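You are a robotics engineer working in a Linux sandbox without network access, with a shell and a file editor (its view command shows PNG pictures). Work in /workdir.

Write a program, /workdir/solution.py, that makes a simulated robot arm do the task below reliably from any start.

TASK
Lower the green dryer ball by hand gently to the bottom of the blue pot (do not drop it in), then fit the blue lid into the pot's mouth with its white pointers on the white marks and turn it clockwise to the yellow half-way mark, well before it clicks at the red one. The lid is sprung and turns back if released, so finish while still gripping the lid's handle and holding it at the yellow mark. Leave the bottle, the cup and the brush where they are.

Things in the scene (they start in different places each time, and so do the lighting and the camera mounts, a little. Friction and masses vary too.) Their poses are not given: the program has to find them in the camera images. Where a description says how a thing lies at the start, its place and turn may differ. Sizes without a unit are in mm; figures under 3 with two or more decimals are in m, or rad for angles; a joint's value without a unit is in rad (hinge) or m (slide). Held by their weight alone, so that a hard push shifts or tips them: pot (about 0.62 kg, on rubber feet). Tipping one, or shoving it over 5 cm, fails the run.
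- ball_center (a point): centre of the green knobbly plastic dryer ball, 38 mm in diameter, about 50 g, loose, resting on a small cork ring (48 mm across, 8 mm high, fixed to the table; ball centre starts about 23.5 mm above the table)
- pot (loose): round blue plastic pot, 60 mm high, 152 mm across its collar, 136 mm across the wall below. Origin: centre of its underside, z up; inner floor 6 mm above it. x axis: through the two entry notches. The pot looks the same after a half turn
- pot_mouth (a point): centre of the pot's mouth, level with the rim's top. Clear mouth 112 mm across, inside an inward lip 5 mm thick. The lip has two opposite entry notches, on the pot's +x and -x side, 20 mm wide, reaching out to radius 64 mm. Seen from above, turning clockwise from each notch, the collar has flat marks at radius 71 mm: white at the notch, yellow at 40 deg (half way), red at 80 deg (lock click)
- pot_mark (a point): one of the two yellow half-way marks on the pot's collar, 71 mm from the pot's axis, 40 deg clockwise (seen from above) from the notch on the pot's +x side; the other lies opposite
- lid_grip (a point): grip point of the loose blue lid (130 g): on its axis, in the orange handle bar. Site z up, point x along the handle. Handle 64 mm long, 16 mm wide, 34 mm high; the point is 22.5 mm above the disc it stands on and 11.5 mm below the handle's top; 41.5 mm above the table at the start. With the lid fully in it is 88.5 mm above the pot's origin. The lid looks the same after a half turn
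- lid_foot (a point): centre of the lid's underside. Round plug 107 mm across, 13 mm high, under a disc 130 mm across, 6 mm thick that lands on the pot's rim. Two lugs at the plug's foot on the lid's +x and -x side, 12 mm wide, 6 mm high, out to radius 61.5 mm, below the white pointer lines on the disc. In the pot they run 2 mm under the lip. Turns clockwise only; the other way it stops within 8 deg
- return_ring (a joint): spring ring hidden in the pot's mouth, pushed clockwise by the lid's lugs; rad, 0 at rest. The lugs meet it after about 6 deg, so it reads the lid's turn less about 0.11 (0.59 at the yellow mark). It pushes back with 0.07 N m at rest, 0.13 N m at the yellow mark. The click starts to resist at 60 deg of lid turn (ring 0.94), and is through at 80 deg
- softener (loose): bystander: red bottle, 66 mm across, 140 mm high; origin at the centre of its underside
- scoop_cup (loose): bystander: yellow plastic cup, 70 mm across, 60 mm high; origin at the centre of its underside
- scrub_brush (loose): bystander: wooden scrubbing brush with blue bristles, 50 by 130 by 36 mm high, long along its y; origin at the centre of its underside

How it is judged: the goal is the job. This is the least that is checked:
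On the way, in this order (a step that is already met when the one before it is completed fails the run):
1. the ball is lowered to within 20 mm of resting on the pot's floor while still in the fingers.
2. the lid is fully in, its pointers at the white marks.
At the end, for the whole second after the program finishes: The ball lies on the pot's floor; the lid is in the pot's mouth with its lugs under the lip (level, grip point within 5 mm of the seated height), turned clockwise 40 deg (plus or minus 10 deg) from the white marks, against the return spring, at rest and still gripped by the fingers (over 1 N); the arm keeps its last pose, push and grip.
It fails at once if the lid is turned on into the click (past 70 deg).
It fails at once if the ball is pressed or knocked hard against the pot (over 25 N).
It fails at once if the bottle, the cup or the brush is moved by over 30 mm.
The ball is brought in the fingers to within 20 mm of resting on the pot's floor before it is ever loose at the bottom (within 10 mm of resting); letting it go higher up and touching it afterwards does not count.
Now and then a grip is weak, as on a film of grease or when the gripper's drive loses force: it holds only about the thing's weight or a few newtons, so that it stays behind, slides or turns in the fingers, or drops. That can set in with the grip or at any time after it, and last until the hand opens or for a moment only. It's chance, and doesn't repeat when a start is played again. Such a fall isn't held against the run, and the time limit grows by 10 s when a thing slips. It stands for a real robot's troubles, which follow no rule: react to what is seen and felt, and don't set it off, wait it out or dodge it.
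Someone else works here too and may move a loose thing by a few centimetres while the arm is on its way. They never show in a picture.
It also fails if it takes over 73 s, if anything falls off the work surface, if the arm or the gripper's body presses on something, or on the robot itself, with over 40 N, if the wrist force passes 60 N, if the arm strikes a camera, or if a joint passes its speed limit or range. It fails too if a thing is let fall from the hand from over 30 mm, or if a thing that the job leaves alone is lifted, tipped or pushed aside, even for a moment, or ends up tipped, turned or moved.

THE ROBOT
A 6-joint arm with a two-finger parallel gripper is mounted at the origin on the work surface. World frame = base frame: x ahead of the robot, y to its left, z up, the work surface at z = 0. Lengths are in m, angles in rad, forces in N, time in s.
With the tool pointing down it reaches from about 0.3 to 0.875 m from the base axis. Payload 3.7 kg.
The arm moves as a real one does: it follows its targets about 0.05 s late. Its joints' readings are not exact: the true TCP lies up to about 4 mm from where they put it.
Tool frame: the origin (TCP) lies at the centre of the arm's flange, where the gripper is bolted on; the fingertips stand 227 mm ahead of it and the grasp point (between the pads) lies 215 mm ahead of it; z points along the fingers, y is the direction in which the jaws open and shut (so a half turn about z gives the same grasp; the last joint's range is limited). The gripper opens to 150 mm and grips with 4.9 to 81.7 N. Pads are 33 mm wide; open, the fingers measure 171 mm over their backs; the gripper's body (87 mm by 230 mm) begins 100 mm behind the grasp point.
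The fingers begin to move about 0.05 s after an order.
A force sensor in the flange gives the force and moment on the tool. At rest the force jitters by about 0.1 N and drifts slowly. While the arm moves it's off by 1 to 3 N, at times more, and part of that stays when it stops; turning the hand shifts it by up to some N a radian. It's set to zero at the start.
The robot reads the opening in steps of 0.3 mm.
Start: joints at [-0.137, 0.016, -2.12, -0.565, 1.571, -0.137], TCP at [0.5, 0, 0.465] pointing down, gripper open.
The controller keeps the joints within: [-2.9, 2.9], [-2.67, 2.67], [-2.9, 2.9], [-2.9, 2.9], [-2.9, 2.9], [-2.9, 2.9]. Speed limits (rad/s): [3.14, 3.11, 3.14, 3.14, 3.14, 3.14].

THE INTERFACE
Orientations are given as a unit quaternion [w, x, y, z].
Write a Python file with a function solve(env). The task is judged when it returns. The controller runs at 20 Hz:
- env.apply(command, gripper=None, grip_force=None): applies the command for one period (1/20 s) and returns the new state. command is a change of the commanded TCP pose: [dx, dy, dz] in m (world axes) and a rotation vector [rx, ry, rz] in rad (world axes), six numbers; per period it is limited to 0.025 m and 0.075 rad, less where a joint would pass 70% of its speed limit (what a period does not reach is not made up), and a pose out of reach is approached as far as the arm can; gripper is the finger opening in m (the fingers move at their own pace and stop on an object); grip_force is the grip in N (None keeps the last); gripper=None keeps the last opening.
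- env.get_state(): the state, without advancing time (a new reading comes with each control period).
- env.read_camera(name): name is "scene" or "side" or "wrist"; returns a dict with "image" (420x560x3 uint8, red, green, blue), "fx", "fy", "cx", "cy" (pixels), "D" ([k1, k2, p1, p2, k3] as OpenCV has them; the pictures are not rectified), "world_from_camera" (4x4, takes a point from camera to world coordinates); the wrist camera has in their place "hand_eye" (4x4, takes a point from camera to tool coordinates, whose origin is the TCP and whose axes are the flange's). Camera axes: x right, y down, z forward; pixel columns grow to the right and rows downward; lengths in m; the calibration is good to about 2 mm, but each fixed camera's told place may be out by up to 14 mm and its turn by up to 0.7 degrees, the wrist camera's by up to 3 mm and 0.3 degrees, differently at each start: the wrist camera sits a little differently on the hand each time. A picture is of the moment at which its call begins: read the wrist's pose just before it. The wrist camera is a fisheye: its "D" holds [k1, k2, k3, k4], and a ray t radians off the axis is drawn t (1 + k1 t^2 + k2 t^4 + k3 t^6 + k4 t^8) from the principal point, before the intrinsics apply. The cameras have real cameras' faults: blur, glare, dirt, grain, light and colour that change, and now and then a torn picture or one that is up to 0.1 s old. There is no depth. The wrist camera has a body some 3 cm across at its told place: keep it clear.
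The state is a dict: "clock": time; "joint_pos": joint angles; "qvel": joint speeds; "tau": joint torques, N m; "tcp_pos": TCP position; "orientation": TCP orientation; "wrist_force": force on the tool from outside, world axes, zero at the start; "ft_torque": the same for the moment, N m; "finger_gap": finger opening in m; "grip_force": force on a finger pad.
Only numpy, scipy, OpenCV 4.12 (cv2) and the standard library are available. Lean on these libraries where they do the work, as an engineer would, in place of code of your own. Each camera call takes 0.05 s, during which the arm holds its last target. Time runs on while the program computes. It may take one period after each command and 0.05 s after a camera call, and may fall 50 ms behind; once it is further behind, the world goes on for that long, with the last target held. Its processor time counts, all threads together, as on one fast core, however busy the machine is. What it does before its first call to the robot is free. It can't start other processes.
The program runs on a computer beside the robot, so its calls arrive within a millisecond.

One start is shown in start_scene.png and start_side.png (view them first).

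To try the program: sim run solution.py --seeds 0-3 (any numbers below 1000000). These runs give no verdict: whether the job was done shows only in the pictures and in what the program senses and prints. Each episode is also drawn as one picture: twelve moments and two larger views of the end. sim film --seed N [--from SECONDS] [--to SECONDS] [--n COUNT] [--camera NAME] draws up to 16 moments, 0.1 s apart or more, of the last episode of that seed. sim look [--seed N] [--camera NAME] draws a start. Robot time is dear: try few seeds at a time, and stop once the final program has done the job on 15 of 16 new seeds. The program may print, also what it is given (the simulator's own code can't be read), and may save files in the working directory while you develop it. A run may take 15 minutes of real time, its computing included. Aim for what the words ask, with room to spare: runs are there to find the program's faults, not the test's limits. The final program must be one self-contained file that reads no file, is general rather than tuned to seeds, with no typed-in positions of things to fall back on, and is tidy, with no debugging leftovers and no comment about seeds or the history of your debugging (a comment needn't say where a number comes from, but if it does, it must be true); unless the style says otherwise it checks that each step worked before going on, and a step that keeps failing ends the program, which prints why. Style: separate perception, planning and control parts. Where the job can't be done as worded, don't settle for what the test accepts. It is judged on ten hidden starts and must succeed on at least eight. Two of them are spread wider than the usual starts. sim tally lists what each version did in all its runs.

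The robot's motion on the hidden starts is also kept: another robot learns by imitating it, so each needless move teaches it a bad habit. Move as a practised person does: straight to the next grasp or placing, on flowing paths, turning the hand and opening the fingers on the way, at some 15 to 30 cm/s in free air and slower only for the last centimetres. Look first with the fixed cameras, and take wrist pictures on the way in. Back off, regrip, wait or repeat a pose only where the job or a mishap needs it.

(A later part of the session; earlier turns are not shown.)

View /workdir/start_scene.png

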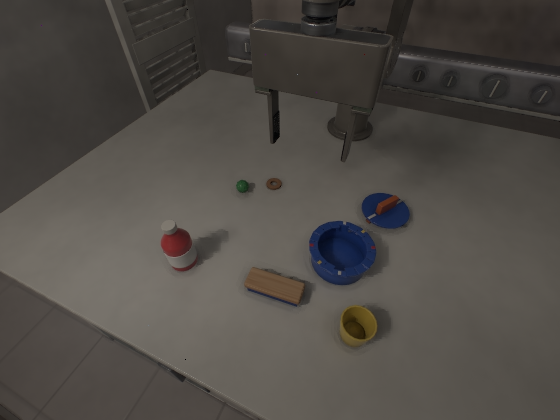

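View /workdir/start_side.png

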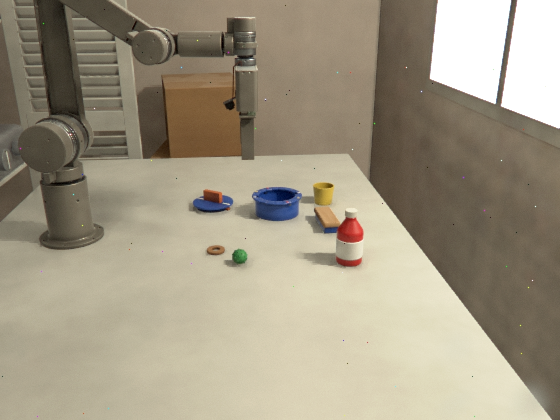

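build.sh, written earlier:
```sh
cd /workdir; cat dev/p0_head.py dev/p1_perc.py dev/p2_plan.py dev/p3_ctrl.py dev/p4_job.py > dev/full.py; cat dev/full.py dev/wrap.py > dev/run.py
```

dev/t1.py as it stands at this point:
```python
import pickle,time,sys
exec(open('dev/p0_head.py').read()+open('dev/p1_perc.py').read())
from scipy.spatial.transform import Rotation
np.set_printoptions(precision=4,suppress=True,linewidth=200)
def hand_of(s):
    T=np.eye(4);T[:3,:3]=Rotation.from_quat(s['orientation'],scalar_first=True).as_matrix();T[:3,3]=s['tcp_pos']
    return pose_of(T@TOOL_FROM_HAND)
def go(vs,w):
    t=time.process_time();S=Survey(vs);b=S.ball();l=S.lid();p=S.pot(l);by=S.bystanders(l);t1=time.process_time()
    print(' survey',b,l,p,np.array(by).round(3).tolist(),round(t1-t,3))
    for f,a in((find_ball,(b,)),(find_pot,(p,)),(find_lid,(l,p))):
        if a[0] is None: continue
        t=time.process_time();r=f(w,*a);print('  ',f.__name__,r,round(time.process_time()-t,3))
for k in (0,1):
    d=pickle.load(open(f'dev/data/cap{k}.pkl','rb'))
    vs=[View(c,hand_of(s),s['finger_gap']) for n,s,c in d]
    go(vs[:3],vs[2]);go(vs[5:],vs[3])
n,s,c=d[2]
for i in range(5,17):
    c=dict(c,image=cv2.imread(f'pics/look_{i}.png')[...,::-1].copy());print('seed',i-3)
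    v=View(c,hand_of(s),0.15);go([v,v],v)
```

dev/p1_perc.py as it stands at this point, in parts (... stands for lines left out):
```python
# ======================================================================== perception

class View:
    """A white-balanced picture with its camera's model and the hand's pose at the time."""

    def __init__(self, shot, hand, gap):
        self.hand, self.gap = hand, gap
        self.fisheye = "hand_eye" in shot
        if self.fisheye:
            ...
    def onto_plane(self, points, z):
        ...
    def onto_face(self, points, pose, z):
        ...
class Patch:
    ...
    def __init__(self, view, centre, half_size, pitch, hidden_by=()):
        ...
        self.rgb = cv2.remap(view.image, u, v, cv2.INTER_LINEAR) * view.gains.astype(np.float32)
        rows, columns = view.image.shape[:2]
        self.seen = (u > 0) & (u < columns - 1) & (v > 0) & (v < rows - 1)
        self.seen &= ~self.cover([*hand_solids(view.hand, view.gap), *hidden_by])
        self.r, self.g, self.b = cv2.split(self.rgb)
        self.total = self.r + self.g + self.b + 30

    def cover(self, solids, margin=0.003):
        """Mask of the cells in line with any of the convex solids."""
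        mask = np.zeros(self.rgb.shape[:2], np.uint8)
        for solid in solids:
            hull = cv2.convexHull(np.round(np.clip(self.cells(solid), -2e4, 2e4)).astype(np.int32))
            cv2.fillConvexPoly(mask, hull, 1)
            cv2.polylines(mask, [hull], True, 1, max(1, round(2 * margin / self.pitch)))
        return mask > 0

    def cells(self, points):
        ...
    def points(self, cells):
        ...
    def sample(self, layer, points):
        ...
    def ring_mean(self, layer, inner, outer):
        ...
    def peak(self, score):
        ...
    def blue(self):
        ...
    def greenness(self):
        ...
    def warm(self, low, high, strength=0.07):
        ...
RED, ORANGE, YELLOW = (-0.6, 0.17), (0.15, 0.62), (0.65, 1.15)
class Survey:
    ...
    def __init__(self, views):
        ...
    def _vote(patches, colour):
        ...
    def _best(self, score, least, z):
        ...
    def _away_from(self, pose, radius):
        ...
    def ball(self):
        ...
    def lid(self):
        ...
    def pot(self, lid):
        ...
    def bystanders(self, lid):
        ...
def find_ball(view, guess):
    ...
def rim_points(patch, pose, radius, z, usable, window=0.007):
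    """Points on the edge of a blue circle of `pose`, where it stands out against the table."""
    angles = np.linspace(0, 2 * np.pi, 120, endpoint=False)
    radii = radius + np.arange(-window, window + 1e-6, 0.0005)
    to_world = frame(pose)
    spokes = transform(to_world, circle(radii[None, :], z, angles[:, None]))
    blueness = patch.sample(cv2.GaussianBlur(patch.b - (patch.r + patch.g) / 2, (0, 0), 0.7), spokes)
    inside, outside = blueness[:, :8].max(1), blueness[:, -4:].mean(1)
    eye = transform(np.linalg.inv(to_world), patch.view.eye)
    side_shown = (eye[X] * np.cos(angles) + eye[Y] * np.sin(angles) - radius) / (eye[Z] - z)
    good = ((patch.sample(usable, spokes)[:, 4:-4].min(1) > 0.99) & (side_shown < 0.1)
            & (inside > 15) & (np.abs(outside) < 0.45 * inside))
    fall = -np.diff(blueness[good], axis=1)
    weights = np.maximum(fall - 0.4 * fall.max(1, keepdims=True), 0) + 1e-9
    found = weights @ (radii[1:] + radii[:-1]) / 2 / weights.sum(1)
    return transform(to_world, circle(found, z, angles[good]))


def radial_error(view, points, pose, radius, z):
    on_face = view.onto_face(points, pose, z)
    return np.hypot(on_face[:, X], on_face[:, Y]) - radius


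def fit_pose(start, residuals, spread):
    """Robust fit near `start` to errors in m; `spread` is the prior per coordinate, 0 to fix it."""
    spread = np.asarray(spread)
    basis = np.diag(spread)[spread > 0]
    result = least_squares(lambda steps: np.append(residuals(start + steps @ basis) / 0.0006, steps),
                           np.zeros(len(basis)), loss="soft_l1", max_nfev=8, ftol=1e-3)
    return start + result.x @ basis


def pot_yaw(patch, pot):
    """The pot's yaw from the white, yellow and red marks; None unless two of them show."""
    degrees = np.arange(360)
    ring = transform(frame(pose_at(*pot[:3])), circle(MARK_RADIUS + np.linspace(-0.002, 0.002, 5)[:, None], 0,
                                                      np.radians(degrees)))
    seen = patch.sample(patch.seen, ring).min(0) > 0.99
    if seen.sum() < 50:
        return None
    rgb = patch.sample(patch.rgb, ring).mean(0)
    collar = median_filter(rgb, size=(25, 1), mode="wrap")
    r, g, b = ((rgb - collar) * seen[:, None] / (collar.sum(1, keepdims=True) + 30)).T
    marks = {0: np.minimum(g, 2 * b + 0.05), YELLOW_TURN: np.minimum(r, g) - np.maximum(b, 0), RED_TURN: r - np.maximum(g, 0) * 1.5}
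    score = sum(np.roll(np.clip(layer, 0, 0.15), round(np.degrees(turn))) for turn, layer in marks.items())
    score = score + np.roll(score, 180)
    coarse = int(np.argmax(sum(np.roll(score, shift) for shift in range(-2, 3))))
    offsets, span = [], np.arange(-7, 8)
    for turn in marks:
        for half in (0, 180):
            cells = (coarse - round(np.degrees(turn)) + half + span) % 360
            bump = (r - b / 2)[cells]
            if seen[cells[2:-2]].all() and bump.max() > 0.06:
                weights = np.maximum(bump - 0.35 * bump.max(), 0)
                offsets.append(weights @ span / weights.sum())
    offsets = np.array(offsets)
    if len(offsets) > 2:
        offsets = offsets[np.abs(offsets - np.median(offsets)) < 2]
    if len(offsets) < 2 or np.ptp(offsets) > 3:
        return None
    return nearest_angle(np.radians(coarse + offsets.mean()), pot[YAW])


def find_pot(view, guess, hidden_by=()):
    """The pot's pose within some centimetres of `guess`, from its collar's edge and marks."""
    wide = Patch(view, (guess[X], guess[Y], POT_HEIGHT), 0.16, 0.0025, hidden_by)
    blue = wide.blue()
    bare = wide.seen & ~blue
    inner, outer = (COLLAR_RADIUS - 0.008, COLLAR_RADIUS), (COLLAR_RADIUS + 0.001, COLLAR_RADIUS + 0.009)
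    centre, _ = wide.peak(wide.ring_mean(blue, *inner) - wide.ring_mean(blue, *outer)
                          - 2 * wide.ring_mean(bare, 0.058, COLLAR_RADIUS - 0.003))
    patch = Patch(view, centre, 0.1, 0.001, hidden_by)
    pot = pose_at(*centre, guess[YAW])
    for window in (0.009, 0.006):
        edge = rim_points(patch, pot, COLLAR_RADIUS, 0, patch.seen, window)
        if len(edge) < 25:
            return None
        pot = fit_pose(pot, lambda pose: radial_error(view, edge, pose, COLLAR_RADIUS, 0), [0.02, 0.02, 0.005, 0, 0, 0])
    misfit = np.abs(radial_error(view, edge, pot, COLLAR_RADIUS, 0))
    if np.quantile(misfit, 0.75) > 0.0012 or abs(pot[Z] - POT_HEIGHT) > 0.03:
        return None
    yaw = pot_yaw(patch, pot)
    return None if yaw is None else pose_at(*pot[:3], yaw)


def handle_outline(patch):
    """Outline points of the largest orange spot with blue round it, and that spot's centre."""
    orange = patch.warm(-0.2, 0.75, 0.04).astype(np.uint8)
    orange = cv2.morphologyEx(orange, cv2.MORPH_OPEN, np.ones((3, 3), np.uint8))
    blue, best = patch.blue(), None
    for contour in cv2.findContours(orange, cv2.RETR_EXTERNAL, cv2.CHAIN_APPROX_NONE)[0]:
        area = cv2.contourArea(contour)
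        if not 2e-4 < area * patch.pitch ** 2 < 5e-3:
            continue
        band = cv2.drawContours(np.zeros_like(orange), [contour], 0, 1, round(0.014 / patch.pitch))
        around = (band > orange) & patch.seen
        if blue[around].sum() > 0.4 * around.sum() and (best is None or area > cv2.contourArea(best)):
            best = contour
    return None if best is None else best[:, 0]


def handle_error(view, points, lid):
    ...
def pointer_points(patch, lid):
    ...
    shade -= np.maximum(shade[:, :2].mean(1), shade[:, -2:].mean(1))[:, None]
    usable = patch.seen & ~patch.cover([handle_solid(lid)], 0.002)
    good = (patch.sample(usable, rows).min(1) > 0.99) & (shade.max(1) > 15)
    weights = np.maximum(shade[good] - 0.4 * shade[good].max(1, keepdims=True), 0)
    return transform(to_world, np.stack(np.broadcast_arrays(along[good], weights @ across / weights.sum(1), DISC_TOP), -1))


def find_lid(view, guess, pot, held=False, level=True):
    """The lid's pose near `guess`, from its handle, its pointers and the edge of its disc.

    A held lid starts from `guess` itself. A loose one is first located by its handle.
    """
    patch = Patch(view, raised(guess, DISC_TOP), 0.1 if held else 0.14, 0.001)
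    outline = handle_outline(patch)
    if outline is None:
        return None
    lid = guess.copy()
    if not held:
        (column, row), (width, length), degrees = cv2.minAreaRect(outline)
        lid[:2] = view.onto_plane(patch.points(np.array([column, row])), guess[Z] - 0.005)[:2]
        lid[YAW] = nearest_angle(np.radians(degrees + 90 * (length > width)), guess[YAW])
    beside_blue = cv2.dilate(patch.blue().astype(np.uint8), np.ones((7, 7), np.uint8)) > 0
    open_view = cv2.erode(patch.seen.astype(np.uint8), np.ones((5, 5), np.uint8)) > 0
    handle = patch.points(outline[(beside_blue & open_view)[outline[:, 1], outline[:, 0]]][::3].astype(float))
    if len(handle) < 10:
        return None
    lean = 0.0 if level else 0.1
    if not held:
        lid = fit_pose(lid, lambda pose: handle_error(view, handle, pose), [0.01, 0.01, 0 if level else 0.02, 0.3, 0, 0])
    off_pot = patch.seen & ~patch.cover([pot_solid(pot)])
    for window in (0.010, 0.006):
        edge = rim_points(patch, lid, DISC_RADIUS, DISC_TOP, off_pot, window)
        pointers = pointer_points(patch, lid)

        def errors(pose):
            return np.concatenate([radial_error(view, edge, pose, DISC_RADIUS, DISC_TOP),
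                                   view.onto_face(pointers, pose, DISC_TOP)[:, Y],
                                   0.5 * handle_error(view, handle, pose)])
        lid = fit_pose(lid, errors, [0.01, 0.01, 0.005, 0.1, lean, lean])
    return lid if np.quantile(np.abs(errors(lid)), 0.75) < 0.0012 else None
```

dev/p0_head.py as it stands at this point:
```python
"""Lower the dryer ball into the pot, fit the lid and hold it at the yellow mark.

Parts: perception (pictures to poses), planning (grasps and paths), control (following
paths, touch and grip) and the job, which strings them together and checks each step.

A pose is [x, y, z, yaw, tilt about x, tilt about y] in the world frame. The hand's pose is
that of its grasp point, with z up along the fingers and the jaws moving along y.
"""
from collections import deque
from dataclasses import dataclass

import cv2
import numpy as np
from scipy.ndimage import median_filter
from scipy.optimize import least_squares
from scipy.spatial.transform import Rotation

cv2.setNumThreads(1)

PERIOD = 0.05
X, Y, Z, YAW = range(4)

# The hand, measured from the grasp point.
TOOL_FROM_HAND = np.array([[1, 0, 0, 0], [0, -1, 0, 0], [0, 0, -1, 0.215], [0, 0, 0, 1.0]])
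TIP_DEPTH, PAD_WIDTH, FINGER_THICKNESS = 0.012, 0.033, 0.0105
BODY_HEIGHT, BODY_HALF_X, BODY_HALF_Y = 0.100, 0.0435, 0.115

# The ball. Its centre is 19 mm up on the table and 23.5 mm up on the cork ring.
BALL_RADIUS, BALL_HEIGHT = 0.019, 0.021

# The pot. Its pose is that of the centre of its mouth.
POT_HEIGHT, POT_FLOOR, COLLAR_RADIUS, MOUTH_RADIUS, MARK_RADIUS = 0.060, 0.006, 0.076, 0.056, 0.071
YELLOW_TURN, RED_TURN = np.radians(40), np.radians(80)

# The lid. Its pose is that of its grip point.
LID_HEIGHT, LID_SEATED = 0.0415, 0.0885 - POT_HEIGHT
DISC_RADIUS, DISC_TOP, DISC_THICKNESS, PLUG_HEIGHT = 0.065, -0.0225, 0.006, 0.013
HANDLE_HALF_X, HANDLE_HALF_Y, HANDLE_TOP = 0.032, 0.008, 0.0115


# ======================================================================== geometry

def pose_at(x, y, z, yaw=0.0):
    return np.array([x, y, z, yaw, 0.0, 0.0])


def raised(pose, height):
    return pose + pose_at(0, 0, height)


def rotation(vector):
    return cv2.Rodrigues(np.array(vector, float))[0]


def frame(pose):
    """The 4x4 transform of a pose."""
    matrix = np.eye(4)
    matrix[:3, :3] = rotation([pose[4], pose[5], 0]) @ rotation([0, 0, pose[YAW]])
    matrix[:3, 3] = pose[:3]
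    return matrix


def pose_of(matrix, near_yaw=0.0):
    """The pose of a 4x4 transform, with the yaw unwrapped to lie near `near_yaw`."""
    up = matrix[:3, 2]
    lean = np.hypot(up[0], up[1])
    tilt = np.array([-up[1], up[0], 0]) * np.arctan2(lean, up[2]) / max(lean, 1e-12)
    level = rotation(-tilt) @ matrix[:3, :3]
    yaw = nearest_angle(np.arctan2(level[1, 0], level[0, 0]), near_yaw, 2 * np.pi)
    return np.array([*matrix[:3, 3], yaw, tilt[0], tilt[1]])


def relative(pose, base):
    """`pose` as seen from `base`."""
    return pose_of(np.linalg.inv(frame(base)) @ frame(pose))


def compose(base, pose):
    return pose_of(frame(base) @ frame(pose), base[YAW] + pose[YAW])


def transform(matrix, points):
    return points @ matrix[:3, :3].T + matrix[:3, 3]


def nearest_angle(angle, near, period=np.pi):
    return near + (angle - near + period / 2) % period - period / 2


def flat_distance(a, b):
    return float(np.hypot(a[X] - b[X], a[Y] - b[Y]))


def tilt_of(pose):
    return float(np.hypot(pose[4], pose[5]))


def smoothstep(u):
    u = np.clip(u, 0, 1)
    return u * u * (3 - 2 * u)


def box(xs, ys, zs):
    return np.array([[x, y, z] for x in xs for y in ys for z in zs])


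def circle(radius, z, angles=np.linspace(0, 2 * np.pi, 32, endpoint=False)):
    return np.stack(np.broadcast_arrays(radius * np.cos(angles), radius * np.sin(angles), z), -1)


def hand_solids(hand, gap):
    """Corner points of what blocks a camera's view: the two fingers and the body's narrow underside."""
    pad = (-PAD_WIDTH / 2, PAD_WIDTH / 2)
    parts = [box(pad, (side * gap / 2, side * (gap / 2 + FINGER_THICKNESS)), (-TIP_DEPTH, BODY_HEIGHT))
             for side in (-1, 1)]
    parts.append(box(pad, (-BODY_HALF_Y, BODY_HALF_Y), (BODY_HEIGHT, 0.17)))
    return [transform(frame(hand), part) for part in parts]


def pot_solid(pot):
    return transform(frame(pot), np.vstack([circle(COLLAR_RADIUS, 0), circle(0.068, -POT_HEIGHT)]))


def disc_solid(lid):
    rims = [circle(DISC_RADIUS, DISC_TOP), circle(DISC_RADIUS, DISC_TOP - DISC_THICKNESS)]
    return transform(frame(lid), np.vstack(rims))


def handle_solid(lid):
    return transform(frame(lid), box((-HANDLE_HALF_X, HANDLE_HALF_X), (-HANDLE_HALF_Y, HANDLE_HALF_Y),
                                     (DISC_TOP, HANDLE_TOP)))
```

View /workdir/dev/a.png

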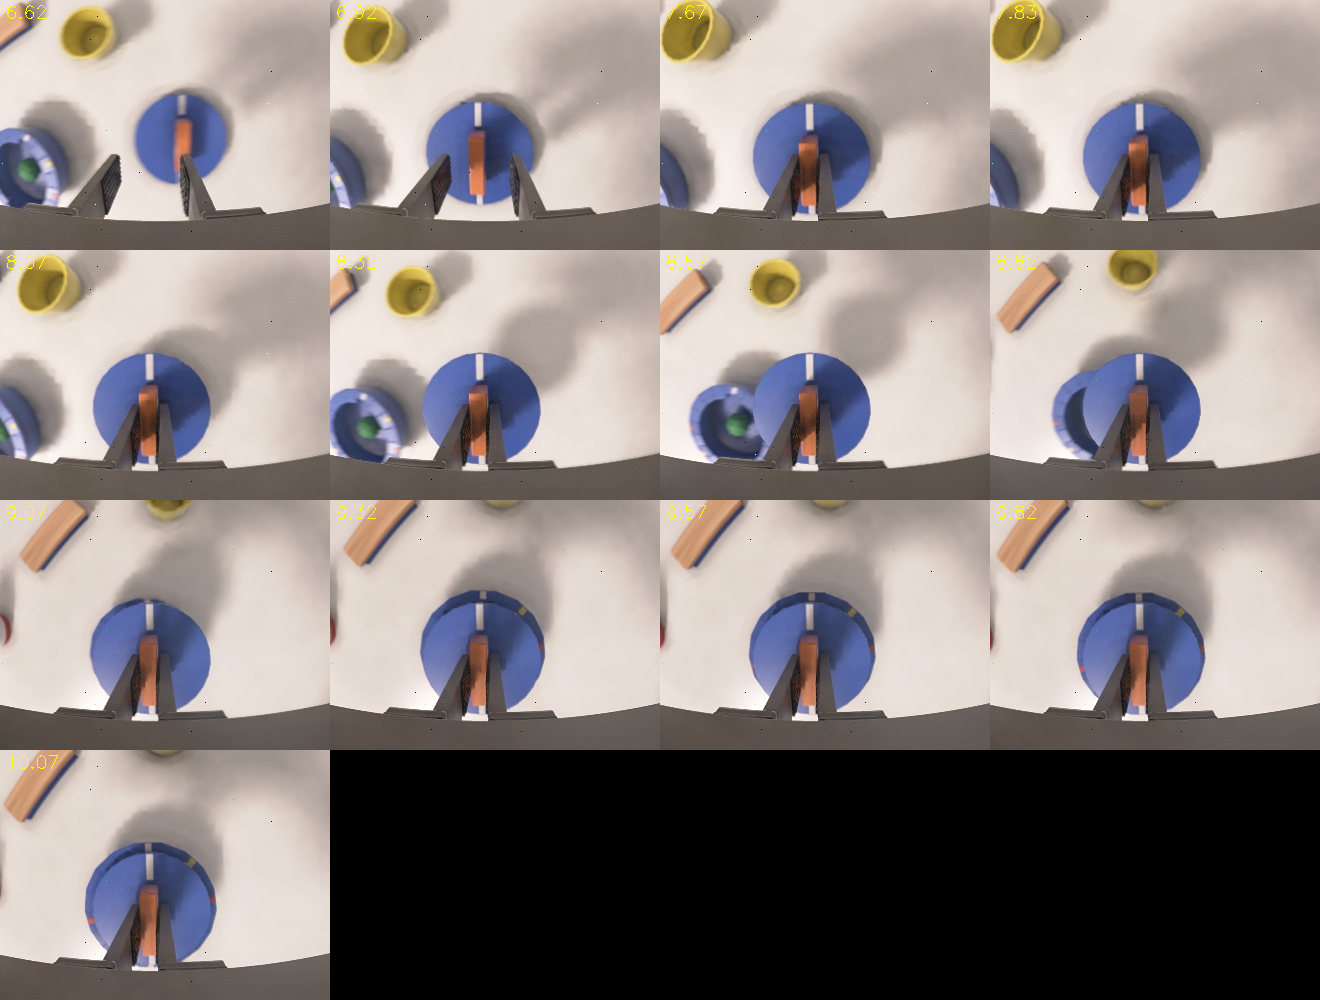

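```bash
cd /workdir; python3 - <<'E'
p=open('dev/p1_perc.py').read()
i=p.index('def find_pot('); j=p.index('def handle_outline(')
p=p[:i]+'''def find_pot(view, guess, hidden_by=()):
    """The pot within some centimetres of `guess`, from its collar's edge and marks."""
    wide = Patch(view, guess, 0.16, 0.0025, hidden_by)
    blue = wide.blue()
    bare = wide.seen & ~blue
    score = (wide.ring_mean(blue, COLLAR_RADIUS - 0.008, COLLAR_RADIUS)
             - wide.ring_mean(blue, COLLAR_RADIUS + 0.001, COLLAR_RADIUS + 0.009)
             + 0.5 * wide.ring_mean(bare, COLLAR_RADIUS + 0.001, COLLAR_RADIUS + 0.005)
             - 4 * wide.ring_mean(bare, 0.058, COLLAR_RADIUS - 0.003))
    centre, _ = wide.peak(score)
    patch = Patch(view, centre, 0.1, 0.001, hidden_by)
    pot = pose_at(*centre, guess[YAW])
    for window in (0.008, 0.005):
        edge = rim_points(patch, pot, COLLAR_EDGE, 0, patch.seen, window)
        if len(edge) < 20:
            return None
        pot = fit_pose(pot, lambda pose: radial_error(view, edge, pose, COLLAR_EDGE, 0), [0.02, 0.02, 0.003, 0, 0, 0])
    misfit = np.abs(radial_error(view, edge, pot, COLLAR_EDGE, 0))
    if np.quantile(misfit, 0.75) > 0.0012 or abs(pot[Z] - POT_HEIGHT) > 0.03:
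        return None
    yaw = pot_yaw(patch, pot)
    return Sighting(pot, False) if yaw is None else Sighting(pose_at(*pot[:3], yaw), True)


'''+p[j:]
i=p.index('def find_lid(')
p=p[:i]+'''def find_lid(view, guess, pot, held=False):
    """The lid near `guess`, from its handle, its pointers and the edge of its disc.

    A held lid starts from `guess` itself. A loose one is first located by its handle.
    """
    patch = Patch(view, raised(guess, DISC_TOP), 0.1 if held else 0.14, 0.001)
    outline = handle_outline(patch, 0.0 if held else 0.4)
    if outline is None:
        return None
    open_view = cv2.erode(patch.seen.astype(np.uint8), np.ones((3, 3), np.uint8)) > 0
    handle = patch.points(outline[open_view[outline[:, 1], outline[:, 0]]][::2].astype(float))
    if len(handle) < 8:
        return None
    lid = guess.copy()
    if not held:
        (column, row), (width, length), degrees = cv2.minAreaRect(outline)
        lid[:2] = view.onto_plane(patch.points(np.array([column, row])), guess[Z] - 0.005)[:2]
        lid[YAW] = nearest_angle(np.radians(degrees + 90 * (length > width)), guess[YAW])
        lid = fit_pose(lid, lambda pose: handle_error(view, handle, pose), [0.01, 0.01, 0.003, 0.3, 0, 0])
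    off_pot = patch.seen & ~patch.cover([pot_solid(pot)])

    def errors(pose):
        return np.concatenate([radial_error(view, edge, pose, DISC_RADIUS, DISC_TOP),
                               view.onto_face(pointers, pose, DISC_TOP)[:, Y],
                               0.5 * handle_error(view, handle, pose)])
    for window in (0.010, 0.006):
        edge, pointers = rim_points(patch, lid, DISC_RADIUS, DISC_TOP, off_pot, window), pointer_points(patch, lid)
        lid = fit_pose(lid, errors, [0.01, 0.01, 0.005, 0.1, 0.05, 0.05])
    free=lid.copy()
    if tilt_of(lid) < LEVEL:
        lid = fit_pose(pose_at(*lid[:4]), errors, [0.01, 0.01, 0.005, 0.1, 0, 0])
    global DBG; DBG=(len(edge),len(pointers),len(handle),free[4:],np.median(handle_error(view,handle,lid)),np.quantile(np.abs(errors(lid)), 0.75))
    return Sighting(lid, len(edge) >= 35) if np.quantile(np.abs(errors(lid)), 0.75) < 0.0012 else None


'''
p=p.replace("def handle_outline(patch):","def handle_outline(patch, blue_share):").replace("blue[around].sum() > 0.4 * around.sum()","blue[around].sum() >= blue_share * around.sum()")
p=p.replace('''class View:''','''@dataclass
class Sighting:
    """A pose found in a picture; `complete` if the pot's marks or the lid's edge were in view."""
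    pose: np.ndarray
    complete: bool


class View:''')
p=p.replace("def cover(self, solids, margin=0.003)","def cover(self, solids, margin=0.002)")
p=p.replace("patch.sample(usable, spokes)[:, 4:-4]","patch.sample(usable, spokes)[:, len(radii) // 2 - 4:-2]")
open('dev/p1_perc.py','w').write(p)
p=open('dev/p0_head.py').read()
p=p.replace("YELLOW_TURN, RED","COLLAR_EDGE = 0.0765  # The collar is many-sided; this is its mean radius.\nYELLOW_TURN, RED",1)
p=p.replace("HANDLE_HALF_X, HANDLE_HALF_Y, HANDLE_TOP =","LEVEL = np.radians(3)  # A lid that seems to lean less than this is taken as level.\nHANDLE_HALF_X, HANDLE_HALF_Y, HANDLE_TOP =",1)
open('dev/p0_head.py','w').write(p)
E
sh dev/build.sh; cat > dev/t3.py <<'E'
exec(open('dev/lib.py').read())
pot=pose_at(.5076,-.0075,.06,-.675); lid=pose_at(.508,-.257,.0415,-.17); held=np.zeros(6)
for t,v in views('54342'):
    t0=time.process_time()
    if t<5: s=find_pot(v,pot); print('%.2f'%t,s)
    elif t<7.5: s=find_lid(v,lid,pot); print('%.2f'%t,s,DBG)
    else:
        s=find_lid(v,compose(v.hand,held),pot,True)
        r=None if s is None else relative(s.pose,v.hand)
        if s and s.complete: held=r
        print('%.2f'%t,r,DBG,'\n       ',find_pot(v,pot,[disc_solid(compose(v.hand,held))]),round(time.process_time()-t0,3))
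E
python3 dev/t3.py | sed 's/np.float64//g'
```

```text
0.10 Sighting(pose=array([ 0.5075, -0.0069,  0.0622, -0.6754,  0.    ,  0.    ]), complete=True)
0.38 Sighting(pose=array([ 0.5075, -0.0069,  0.0621, -0.675 ,  0.    ,  0.    ]), complete=True)
0.68 Sighting(pose=array([ 0.5074, -0.0071,  0.0609, -0.6729,  0.    ,  0.    ]), complete=True)
0.97 Sighting(pose=array([ 0.5074, -0.0071,  0.0602, -0.6749,  0.    ,  0.    ]), complete=True)
1.27 Sighting(pose=array([ 0.5073, -0.0072,  0.0595, -0.6719,  0.    ,  0.    ]), complete=True)
1.57 Sighting(pose=array([ 0.507 , -0.0074,  0.0592, -0.6772,  0.    ,  0.    ]), complete=True)
1.88 Sighting(pose=array([ 0.5069, -0.0095,  0.059 , -0.6757,  0.    ,  0.    ]), complete=True)
2.77 Sighting(pose=array([ 0.5072, -0.0089,  0.0596, -0.6789,  0.    ,  0.    ]), complete=True)
3.08 Sighting(pose=array([ 0.5074, -0.0101,  0.0585, -0.6744,  0.    ,  0.    ]), complete=True)
3.38 Sighting(pose=array([ 0.5075, -0.0063,  0.0601, -0.6745,  0.    ,  0.    ]), complete=True)
3.67 Sighting(pose=array([ 0.5075, -0.0067,  0.0605, -0.6765,  0.    ,  0.    ]), complete=True)
3.98 Sighting(pose=array([ 0.5071, -0.0075,  0.0597, -0.6814,  0.    ,  0.    ]), complete=True)
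4.28 Sighting(pose=array([ 0.5072, -0.007 ,  0.0609, -0.6795,  0.    ,  0.    ]), complete=True)
4.58 Sighting(pose=array([ 0.5071, -0.0073,  0.0616, -0.6772,  0.    ,  0.    ]), complete=True)
4.88 Sighting(pose=array([ 0.5071, -0.0073,  0.0618, -0.6747,  0.    ,  0.    ]), complete=True)
5.42 Sighting(pose=array([ 0.5067, -0.2634,  0.0379, -0.1762,  0.    ,  0.    ]), complete=True) (47, 21, 125, array([-0.0084, -0.0033]), (-0.0009517479529769224), (0.001033034467033303))
5.72 Sighting(pose=array([ 0.507 , -0.2634,  0.0363, -0.1879,  0.    ,  0.    ]), complete=True) (63, 21, 110, array([ 0.0044, -0.005 ]), (-0.0012967162952750022), (0.001053819624973501))
6.03 Sighting(pose=array([ 0.5077, -0.2603,  0.0373, -0.1891,  0.    ,  0.    ]), complete=True) (74, 20, 96, array([ 0.0202, -0.0127]), (-0.00091701995545658), (0.000859349925549549))
6.33 Sighting(pose=array([ 0.5083, -0.2578,  0.0399, -0.1852,  0.    ,  0.    ]), complete=True) (90, 18, 87, array([ 0.0091, -0.0095]), (-0.0013198374985443906), (0.0006793158709358926))
6.62 Sighting(pose=array([ 0.5081, -0.2573,  0.0401, -0.1731,  0.    ,  0.    ]), complete=True) (107, 11, 46, array([ 0.0148, -0.0114]), (-0.000802563981276122), (0.00037575514807187266))
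6.92 Sighting(pose=array([ 0.5082, -0.2568,  0.0418, -0.1724,  0.    ,  0.    ]), complete=True) (86, 14, 87, array([ 0.0137, -0.007 ]), (-0.001428118737054368), (0.000718432267219557))
7.67 [-0.0004 -0.0024 -0.0005  0.0133  0.0003  0.0018] (90, 11, 22, array([ 0.0104, -0.0041]), (-0.0012758661369458996), (0.0002262387981075628)) 
        Sighting(pose=array([ 0.5064,  0.0065,  0.0545, -0.705 ,  0.    ,  0.    ]), complete=True) 0.029
7.83 [-0.0005 -0.0024 -0.0006  0.0131 -0.0001  0.0009] (88, 11, 23, array([ 0.0112, -0.0084]), (-0.0010881187010715332), (0.0002463553631330169)) 
        Sighting(pose=array([ 0.5064,  0.0052,  0.0552, -0.7004,  0.    ,  0.    ]), complete=True) 0.025
8.07 [-0.0008 -0.0023 -0.0011  0.0129 -0.0016 -0.0032] (89, 11, 23, array([ 0.0119, -0.0031]), (-0.0013709061429489078), (0.00024218934479999787)) 
        Sighting(pose=array([ 0.5064,  0.0102,  0.0499, -0.7175,  0.    ,  0.    ]), complete=True) 0.028
8.32 [-0.0006 -0.0022 -0.0011  0.01    0.0021  0.0071] (88, 11, 21, array([ 0.0085, -0.0101]), (-0.0012224310265647187), (0.0002704210486233864)) 
        Sighting(pose=array([ 0.5064, -0.0031,  0.0564, -0.668 ,  0.    ,  0.    ]), complete=True) 0.027
8.57 [-0.0006 -0.0022 -0.0009  0.0094  0.0006  0.0059] (68, 11, 21, array([ 0.0289, -0.0171]), (-0.001304556873093124), (0.00030361793435304194)) 
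        Sighting(pose=array([ 0.5065, -0.0029,  0.056 , -0.6593,  0.    ,  0.    ]), complete=True) 0.031
8.82 [-0.0006 -0.0023 -0.0011  0.0139 -0.0001  0.0045] (60, 11, 21, array([ 0.0246, -0.0311]), (-0.001197983803570557), (0.0002873882206591589)) 
        Sighting(pose=array([ 0.507 , -0.0031,  0.0556, -0.6456,  0.    ,  0.    ]), complete=True) 0.03
9.07 [-0.0076 -0.0028 -0.0016  0.0157  0.0126 -0.1082] (32, 10, 20, array([-0.0551, -0.1037]), (-0.0008544064832005649), (0.0005422147742676874)) 
        Sighting(pose=array([ 0.5069, -0.0039,  0.0565, -0.675 ,  0.    ,  0.    ]), complete=False) 0.026
9.32 [-0.0107 -0.0023 -0.0061  0.0117  0.014  -0.096 ] (13, 8, 21, array([-0.0471, -0.0849]), (-1.6759477682759538e-05), (0.00029624836568292734)) 
        Sighting(pose=array([ 0.5067, -0.0056,  0.0611, -0.6775,  0.    ,  0.    ]), complete=True) 0.028
9.57 [-0.0102 -0.0021 -0.0076  0.0141  0.0132 -0.0503] (12, 8, 21, array([-0.0218, -0.0513]), (-0.00016092779714826921), (0.0002861812644500694)) 
        Sighting(pose=array([ 0.5068, -0.0054,  0.0603, -0.6817,  0.    ,  0.    ]), complete=True) 0.032
9.82 [-0.0097 -0.0024 -0.0039  0.0025  0.0421 -0.0519] (6, 8, 20, array([-0.0013, -0.0696]), (-6.0495048538639073e-05), (0.0003451466035852217)) 
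        Sighting(pose=array([ 0.5068, -0.0053,  0.0608, -0.675 ,  0.    ,  0.    ]), complete=False) 0.032
10.07 [-0.0081 -0.0026 -0.0018  0.024  -0.0003  0.0018] (0, 8, 20, array([0.0413, 0.0058]), (-9.836860703674177e-05), (0.00030931467869347445)) 
        Sighting(pose=array([ 0.5067, -0.0056,  0.0624, -0.675 ,  0.    ,  0.    ]), complete=False) 0.031
```

```bash
cd /workdir; cat > dev/t4.py <<'E'
exec(open('dev/lib.py').read())
pot=pose_at(.5068,-.0055,.061,-.675); held=pose_at(-.0005,-.0023,-.0006,.013)
out=[]
for t,v in views('54342'):
    if round(t,1) in (6.9,7.8,9.8,10.1):
        lid=compose(v.hand,held) if t>7 else pose_at(.5082,-.2568,.0418,-.1724)
        p=Patch(v,raised(lid,DISC_TOP),.09,.00025)
        im=np.clip(p.rgb,0,255).astype(np.uint8)[...,::-1].copy()
        im[~p.seen]//=2
        for s in (handle_solid(lid),)+((pot_solid(pot),) if t>9 else ()):
            cv2.polylines(im,[cv2.convexHull(p.cells(s).round().astype(np.int32))],True,(0,255,0),1)
        out.append(im)
cv2.imwrite('dev/a.png',np.vstack([np.hstack(out[:2]),np.hstack(out[2:4])]))
E
python3 dev/t4.py
```

View /workdir/dev/a.png

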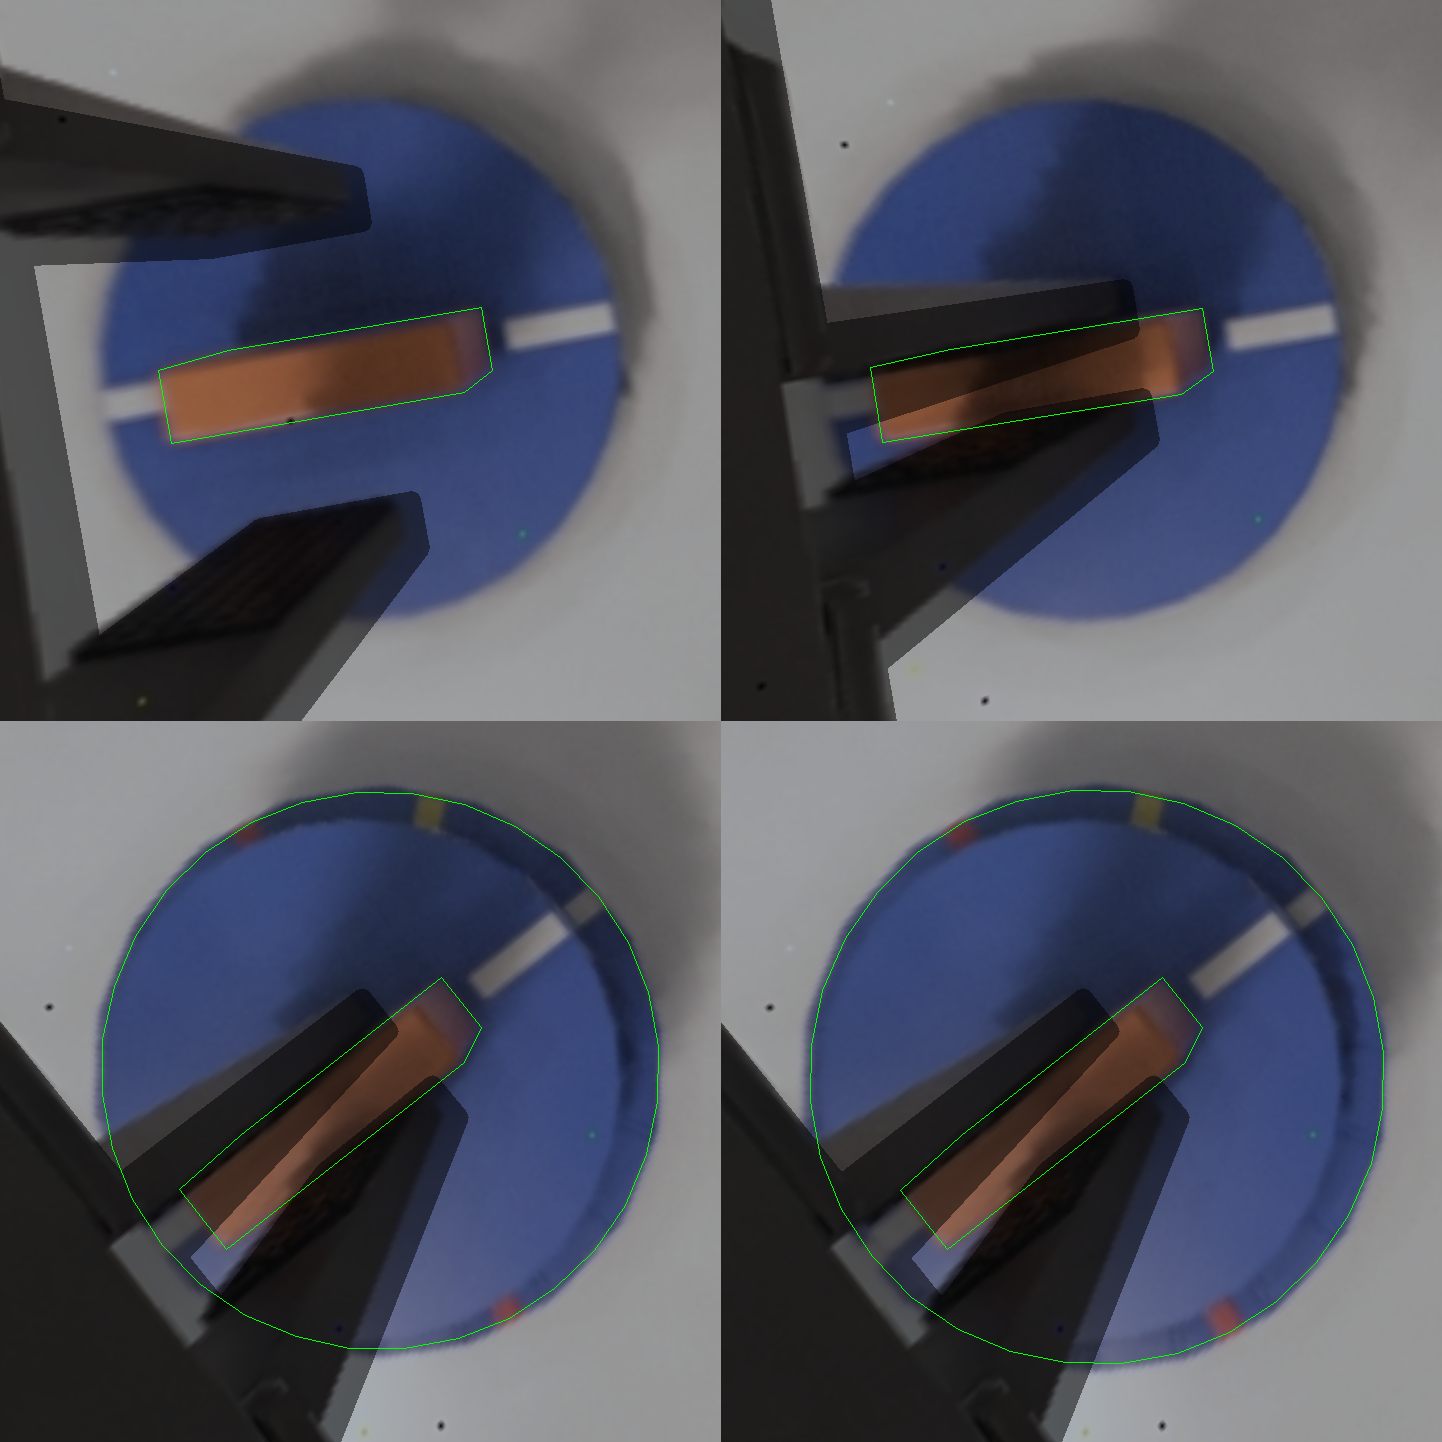

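```bash
cd /workdir; python3 - <<'E'
p=open('dev/p1_perc.py').read()
i=p.index('def pot_yaw('); j=p.index('def find_pot(')
p=p[:i]+'''def pot_yaw(patch, pot):
    """The pot's yaw from the white, yellow and red marks; None unless two of them show."""
    radii = MARK_RADIUS + np.linspace(-0.001, 0.003, 5)
    ring = transform(frame(pose_at(*pot[:3])), circle(radii[:, None], 0, np.radians(np.arange(360))))
    shown = (patch.sample(patch.seen, ring) > 0.99) + 1e-6
    seen = shown.max(0) > 1
    rgb = (patch.sample(patch.rgb, ring) * shown[..., None]).sum(0) / shown.sum(0)[:, None]
    collar = median_filter(rgb, size=(25, 1), mode="wrap")
    r, g, b = ((rgb - collar) * seen[:, None] / (collar.sum(1, keepdims=True) + 30)).T
    marks = {0: np.minimum(g, 2 * b + 0.05),
             round(np.degrees(YELLOW_TURN)): np.minimum(r, g) - np.maximum(b, 0),
             round(np.degrees(RED_TURN)): r - 1.5 * np.maximum(g, 0)}
    score = sum(np.roll(np.clip(layer, 0, 0.15), turn + half + blur)
                for turn, layer in marks.items() for half in (0, 180) for blur in range(-2, 3))
    coarse = int(np.argmax(score))
    offsets, span = [], np.arange(-7, 8)
    for turn in marks:
        for half in (0, 180):
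            cells = (coarse - turn + half + span) % 360
            bump = (r - b / 2)[cells]
            if seen[cells[3:-3]].all() and bump.max() > 0.06:
                weights = np.maximum(bump - 0.35 * bump.max(), 0)
                offsets.append(weights @ span / weights.sum())
    offsets = np.array(offsets)
    if len(offsets) > 2:
        offsets = offsets[np.abs(offsets - np.median(offsets)) < 2]
    if len(offsets) < 2 or np.ptp(offsets) > 3:
        return None
    return nearest_angle(np.radians(coarse + offsets.mean()), pot[YAW])


'''+p[j:]
i=p.index('def handle_outline(')
p=p[:i]+'''def handle_outline(patch):
    """Outline cells of the largest orange spot with blue round it."""
    orange = patch.warm(-0.2, 0.75, 0.04).astype(np.uint8)
    orange = cv2.morphologyEx(orange, cv2.MORPH_OPEN, np.ones((3, 3), np.uint8))
    blue, spots = patch.blue(), []
    for contour in cv2.findContours(orange, cv2.RETR_EXTERNAL, cv2.CHAIN_APPROX_NONE)[0]:
        if 4e-4 < cv2.contourArea(contour) * patch.pitch ** 2 < 5e-3:
            band = cv2.drawContours(np.zeros_like(orange), [contour], 0, 1, round(0.016 / patch.pitch))
            around = (band > orange) & patch.seen
            if blue[around].sum() > 0.35 * around.sum():
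                spots.append(contour)
    return max(spots, key=cv2.contourArea)[:, 0] if spots else None


def outside_hull(points, corners):
    """Signed distances of 2-D points from the convex hull of `corners`."""
    hull = corners[cv2.convexHull(corners.astype(np.float32), returnPoints=False)[:, 0]]
    sides = np.roll(hull, -1, 0) - hull
    normals = np.column_stack([sides[:, 1], -sides[:, 0]]) / np.linalg.norm(sides, axis=1, keepdims=True)
    return (points @ normals.T - (hull * normals).sum(1)).max(1)


def handle_error(view, points, lid):
    """Misfit of the orange outline. The handle's sides may mirror the blue disc, so the outline
    may lie anywhere between that of its top face and that of the whole bar."""
    z = lid[Z] + HANDLE_TOP
    corners, points = view.onto_plane(handle_solid(lid), z)[:, :2], view.onto_plane(points, z)[:, :2]
    return np.maximum(outside_hull(points, corners), 0) + np.minimum(outside_hull(points, corners[1::2]), 0)


def face_grid(pose, xs, ys, z):
    return transform(frame(pose), np.stack(np.broadcast_arrays(xs[:, None], ys, z), -1))


def pointer_points(patch, lid):
    """Points on the middle of the white pointer lines."""
    along = np.outer([1, -1], np.arange(0.040, 0.061, 0.002)).ravel()
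    across = np.arange(-0.010, 0.0101, 0.0005)
    rows = face_grid(lid, along, across, DISC_TOP)
    shade = patch.sample(patch.g, rows)
    shade -= np.maximum(shade[:, :2].mean(1), shade[:, -2:].mean(1))[:, None]
    usable = patch.seen & ~patch.cover([handle_solid(lid)])
    good = (patch.sample(usable, rows).min(1) > 0.99) & (shade.max(1) > 15)
    weights = np.maximum(shade[good] - 0.4 * shade[good].max(1, keepdims=True), 0)
    middles = weights @ across / weights.sum(1)
    return transform(frame(lid), np.column_stack([along[good], middles, np.full(len(middles), DISC_TOP)]))


def step_point(patch, layer, lid, x, z, reach):
    """The point near (x, 0, z) of the lid at which `layer` rises most steeply along its x axis."""
    along = x + np.arange(-reach, reach, 0.0005)
    profile = patch.sample(layer, face_grid(lid, along, np.linspace(-0.0015, 0.0015, 4), z)).mean(1)
    rise = profile[6:] - profile[:-6]
    if rise.max() < 15:
        return np.empty((0, 3))
    weights = np.maximum(rise - 0.6 * rise.max(), 0) * (np.abs(np.arange(len(rise)) - rise.argmax()) < 7)
    return transform(frame(lid), np.array([[weights @ along[3:-3] / weights.sum(), 0, z]]))


def fit_lid(patch, lid, pot, other_errors, spread):
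    """Fit the lid to its disc's edge and its pointers, and to whatever `other_errors` measures."""
    view, off_pot = patch.view, patch.seen & ~patch.cover([pot_solid(pot)], 0.005)

    def errors(pose):
        return np.concatenate([radial_error(view, edge, pose, DISC_RADIUS, DISC_TOP),
                               view.onto_face(pointers, pose, DISC_TOP)[:, Y], other_errors(pose)])
    start = lid
    for window in (0.010, 0.006):
        edge, pointers = rim_points(patch, lid, DISC_RADIUS, DISC_TOP, off_pot, window), pointer_points(patch, lid)
        if len(pointers) < 4:
            return None
        lid = fit_pose(start, errors, spread, lid)
    free=lid.copy()
    if tilt_of(lid) < LEVEL:
        lid = fit_pose(pose_at(*start[:4]), errors, [*spread[:4], 0, 0], lid)
    global DBG; DBG=(len(edge),len(pointers),free[4:],np.quantile(np.abs(errors(lid)), 0.75),other_errors(lid)[:2]*1e3)
    return Sighting(lid, len(edge) >= 40) if np.quantile(np.abs(errors(lid)), 0.75) < 0.0012 else None


def find_lid(view, guess, pot):
    """The loose lid within some centimetres of `guess`, located first by its handle."""
    patch = Patch(view, raised(guess, DISC_TOP), 0.14, 0.001)
    outline = handle_outline(patch)
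    if outline is None:
        return None
    open_view = cv2.erode(patch.seen.astype(np.uint8), np.ones((3, 3), np.uint8)) > 0
    handle = patch.points(outline[open_view[outline[:, 1], outline[:, 0]]][::3].astype(float))
    if len(handle) < 12:
        return None
    (column, row), (width, length), degrees = cv2.minAreaRect(outline)
    lid = guess.copy()
    lid[:2] = view.onto_plane(patch.points(np.array([column, row])), guess[Z] + 0.005)[:2]
    lid[YAW] = nearest_angle(np.radians(degrees + 90 * (length > width)), guess[YAW])
    lid = fit_pose(lid, lambda pose: handle_error(view, handle, pose), [0.01, 0.01, 0, 0.3, 0, 0])
    return fit_lid(patch, lid, pot, lambda pose: 0.5 * handle_error(view, handle, pose),
                   [0.01, 0.01, 0.005, 0.1, 0.04, 0.04])


def find_held_lid(view, held, pot):
    """The lid's pose in the hand, near `held`. The inner end of the front pointer and the far end
    of the handle show how it has slid even when the pot hides its edge."""
    lid = compose(view.hand, held)
    patch = Patch(view, raised(lid, DISC_TOP), 0.1, 0.001)
    pointer_end = step_point(patch, patch.g, lid, POINTER_START + 0.003, DISC_TOP, 0.009)
    handle_end = step_point(patch, patch.r - patch.b, lid, -HANDLE_HALF_X + 0.002, HANDLE_TOP, 0.016)

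    def end_errors(pose):
        return 2 * np.concatenate([view.onto_face(pointer_end, pose, DISC_TOP)[:, X] - POINTER_START,
                                   view.onto_face(handle_end, pose, HANDLE_TOP)[:, X] + HANDLE_HALF_X])
    sighting = fit_lid(patch, lid, pot, end_errors, [0.004, 0.004, 0.008, 0.05, 0.015, 0.015])
    if sighting is None or not (sighting.complete or len(pointer_end) and len(handle_end)):
        return None
    return Sighting(relative(sighting.pose, view.hand), sighting.complete)


'''
i=p.index('def fit_pose('); j=p.index('def pot_yaw(')
p=p[:i]+'''def fit_pose(prior, errors, spread, start=None):
    """Robust fit of a pose to errors in m. `spread` says how far each coordinate is expected to
    lie from `prior`; 0 holds it there."""
    spread = np.asarray(spread)
    free = spread > 0
    basis = np.diag(spread)[free]
    first = np.zeros(len(basis)) if start is None else (start - prior)[free] / spread[free]
    result = least_squares(lambda steps: np.append(errors(prior + (first + steps) @ basis) / 0.0006, first + steps),
                           np.zeros(len(basis)), loss="soft_l1", max_nfev=10, ftol=1e-3)
    return prior + (first + result.x) @ basis


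'''+p[j:]
open('dev/p1_perc.py','w').write(p)
p=open('dev/p0_head.py').read()
p=p.replace("HANDLE_HALF_X, HANDLE_HALF_Y, HANDLE_TOP = 0.032, 0.008, 0.0115","HANDLE_HALF_X, HANDLE_HALF_Y, HANDLE_TOP, POINTER_START = 0.032, 0.008, 0.0115, 0.036")
p=p.replace("(side * gap / 2, side * (gap / 2 + FINGER_THICKNESS))","(side * gap / 2, side * (gap / 2 + FINGER_THICKNESS + 0.003))")
open('dev/p0_head.py','w').write(p)
E
sh dev/build.sh; cat > dev/t3.py <<'E'
exec(open('dev/lib.py').read())
pot=pose_at(.5076,-.0075,.06,-.675); lid=pose_at(.508,-.257,.0415,-.17); held=np.zeros(6)
for t,v in views('54342'):
    t0=time.process_time()
    if t<5: pass
    elif t<7.5: s=find_lid(v,lid,pot); print('%.2f'%t,s,DBG,round(time.process_time()-t0,3))
    else:
        s=find_held_lid(v,held,pot)
        if s and s.complete: held=s.pose
        print('%.2f'%t,s,DBG,'\n       ',find_pot(v,pot,[disc_solid(compose(v.hand,held))]),round(time.process_time()-t0,3))
E
python3 dev/t3.py | sed 's/np.float64//g;s/Sighting(pose=array//'
```

```text
5.42 ([ 0.5072, -0.2619,  0.0389, -0.1772,  0.    ,  0.    ]), complete=True) (47, 21, array([-0.0073, -0.0095]), (0.0007042828115185404), array([ 0.1701, -0.4375])) 0.033
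5.72 ([ 0.5077, -0.2613,  0.038 , -0.1885,  0.    ,  0.    ]), complete=True) (65, 21, array([ 0.0072, -0.0086]), (0.0006364450854284068), array([-0.3966, -0.5802])) 0.025
6.03 ([ 0.5083, -0.259 ,  0.0387, -0.1916,  0.    ,  0.    ]), complete=True) (74, 20, array([ 0.0197, -0.013 ]), (0.0005271529606947732), array([ 0.036 , -0.1472])) 0.026
6.33 ([ 0.5085, -0.2575,  0.0403, -0.1868,  0.    ,  0.    ]), complete=True) (87, 18, array([ 0.0088, -0.0085]), (0.00031893970318803977), array([ 0.1079, -0.0814])) 0.025
6.62 ([ 0.5081, -0.2573,  0.0403, -0.1734,  0.    ,  0.    ]), complete=True) (105, 11, array([ 0.0217, -0.0013]), (0.000314604828797721), array([0.2669, 0.0598])) 0.031
6.92 ([ 0.5082, -0.2569,  0.0418, -0.17  ,  0.    ,  0.    ]), complete=True) (84, 15, array([0.0021, 0.0006]), (0.0003545255633684019), array([-0.1827, -0.388 ])) 0.025
7.67 ([-0.0004, -0.0024, -0.0004,  0.0128,  0.0003,  0.0018]), complete=True) (88, 11, array([ 0.0032, -0.0036]), (0.0001685811628656872), array([ 1.7801, -0.827 ])) 
        ([ 0.5064,  0.0082,  0.0536, -0.7108,  0.    ,  0.    ]), complete=True) 0.035
7.83 ([-0.0004, -0.0024, -0.0005,  0.0125, -0.0001,  0.0009]), complete=True) (88, 11, array([0.0064, 0.0002]), (0.0001884518513234762), array([ 1.5688, -0.2422])) 
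        ([ 0.5064,  0.0058,  0.0549, -0.703 ,  0.    ,  0.    ]), complete=True) 0.026
8.07 ([-0.0007, -0.0023, -0.0011,  0.0125, -0.0016, -0.0032]), complete=True) (87, 11, array([0.0066, 0.0008]), (0.00019656021848627955), array([ 1.853 , -0.3894])) 
        ([ 0.5064,  0.0115,  0.0491, -0.675 ,  0.    ,  0.    ]), complete=False) 0.026
8.32 ([-0.0006, -0.0022, -0.0009,  0.0087,  0.0021,  0.0071]), complete=True) (87, 11, array([ 0.0021, -0.0061]), (0.00021488452360587593), array([ 1.9944, -0.4777])) 
        ([ 0.5064, -0.0017,  0.0552, -0.675 ,  0.    ,  0.    ]), complete=False) 0.024
8.57 ([-0.0005, -0.0021, -0.0006,  0.0067,  0.0006,  0.0059]), complete=True) (67, 11, array([ 0.0026, -0.0018]), (0.0001862901994077945), array([ 2.3956, -0.3171])) 
        ([ 0.5065, -0.0029,  0.056 , -0.6603,  0.    ,  0.    ]), complete=True) 0.025
8.82 ([-0.0005, -0.002 , -0.0004,  0.0079, -0.0001,  0.0045]), complete=True) (59, 11, array([ 0.0003, -0.0002]), (0.00019776519776312437), array([ 2.3776, -0.2512])) 
        ([ 0.507 , -0.0028,  0.055 , -0.6437,  0.    ,  0.    ]), complete=True) 0.023
9.07 ([ 0.0013, -0.0013,  0.0027, -0.0065, -0.0032,  0.0082]), complete=False) (22, 11, array([-0.0002, -0.0031]), (0.00013545042886285719), array([ 0.0303, -0.1059])) 
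        ([ 0.507 , -0.0036,  0.0557, -0.675 ,  0.    ,  0.    ]), complete=False) 0.027
9.32 ([ 0.0011, -0.0017,  0.0024,  0.0005,  0.0007,  0.0002]), complete=False) (2, 11, array([0.0009, 0.0003]), (0.00010067737967363582), array([ 0.0526, -0.0754])) 
        ([ 0.5066, -0.0056,  0.0614, -0.6781,  0.    ,  0.    ]), complete=True) 0.03
9.57 ([ 0.0012, -0.002 ,  0.0026,  0.0079, -0.001 ,  0.0036]), complete=False) (0, 11, array([ 0.0008, -0.0003]), (0.00013464519768086394), array([ 0.0443, -0.0264])) 
        ([ 0.5067, -0.0054,  0.0608, -0.6811,  0.    ,  0.    ]), complete=True) 0.029
9.82 ([ 0.0012, -0.0019,  0.0027,  0.0052, -0.0005,  0.0031]), complete=False) (0, 11, array([0.0008, 0.0003]), (0.00015824740290465086), array([ 0.0448, -0.0267])) 
        ([ 0.507 , -0.0049,  0.0596, -0.6871,  0.    ,  0.    ]), complete=True) 0.029
10.07 ([ 0.0012, -0.0017,  0.0027,  0.0003, -0.0003,  0.0018]), complete=False) (0, 11, array([0.0015, 0.0014]), (0.00017597083041929334), array([ 0.0437, -0.026 ])) 
        ([ 0.5067, -0.0056,  0.0623, -0.6758,  0.    ,  0.    ]), complete=True) 0.028
```

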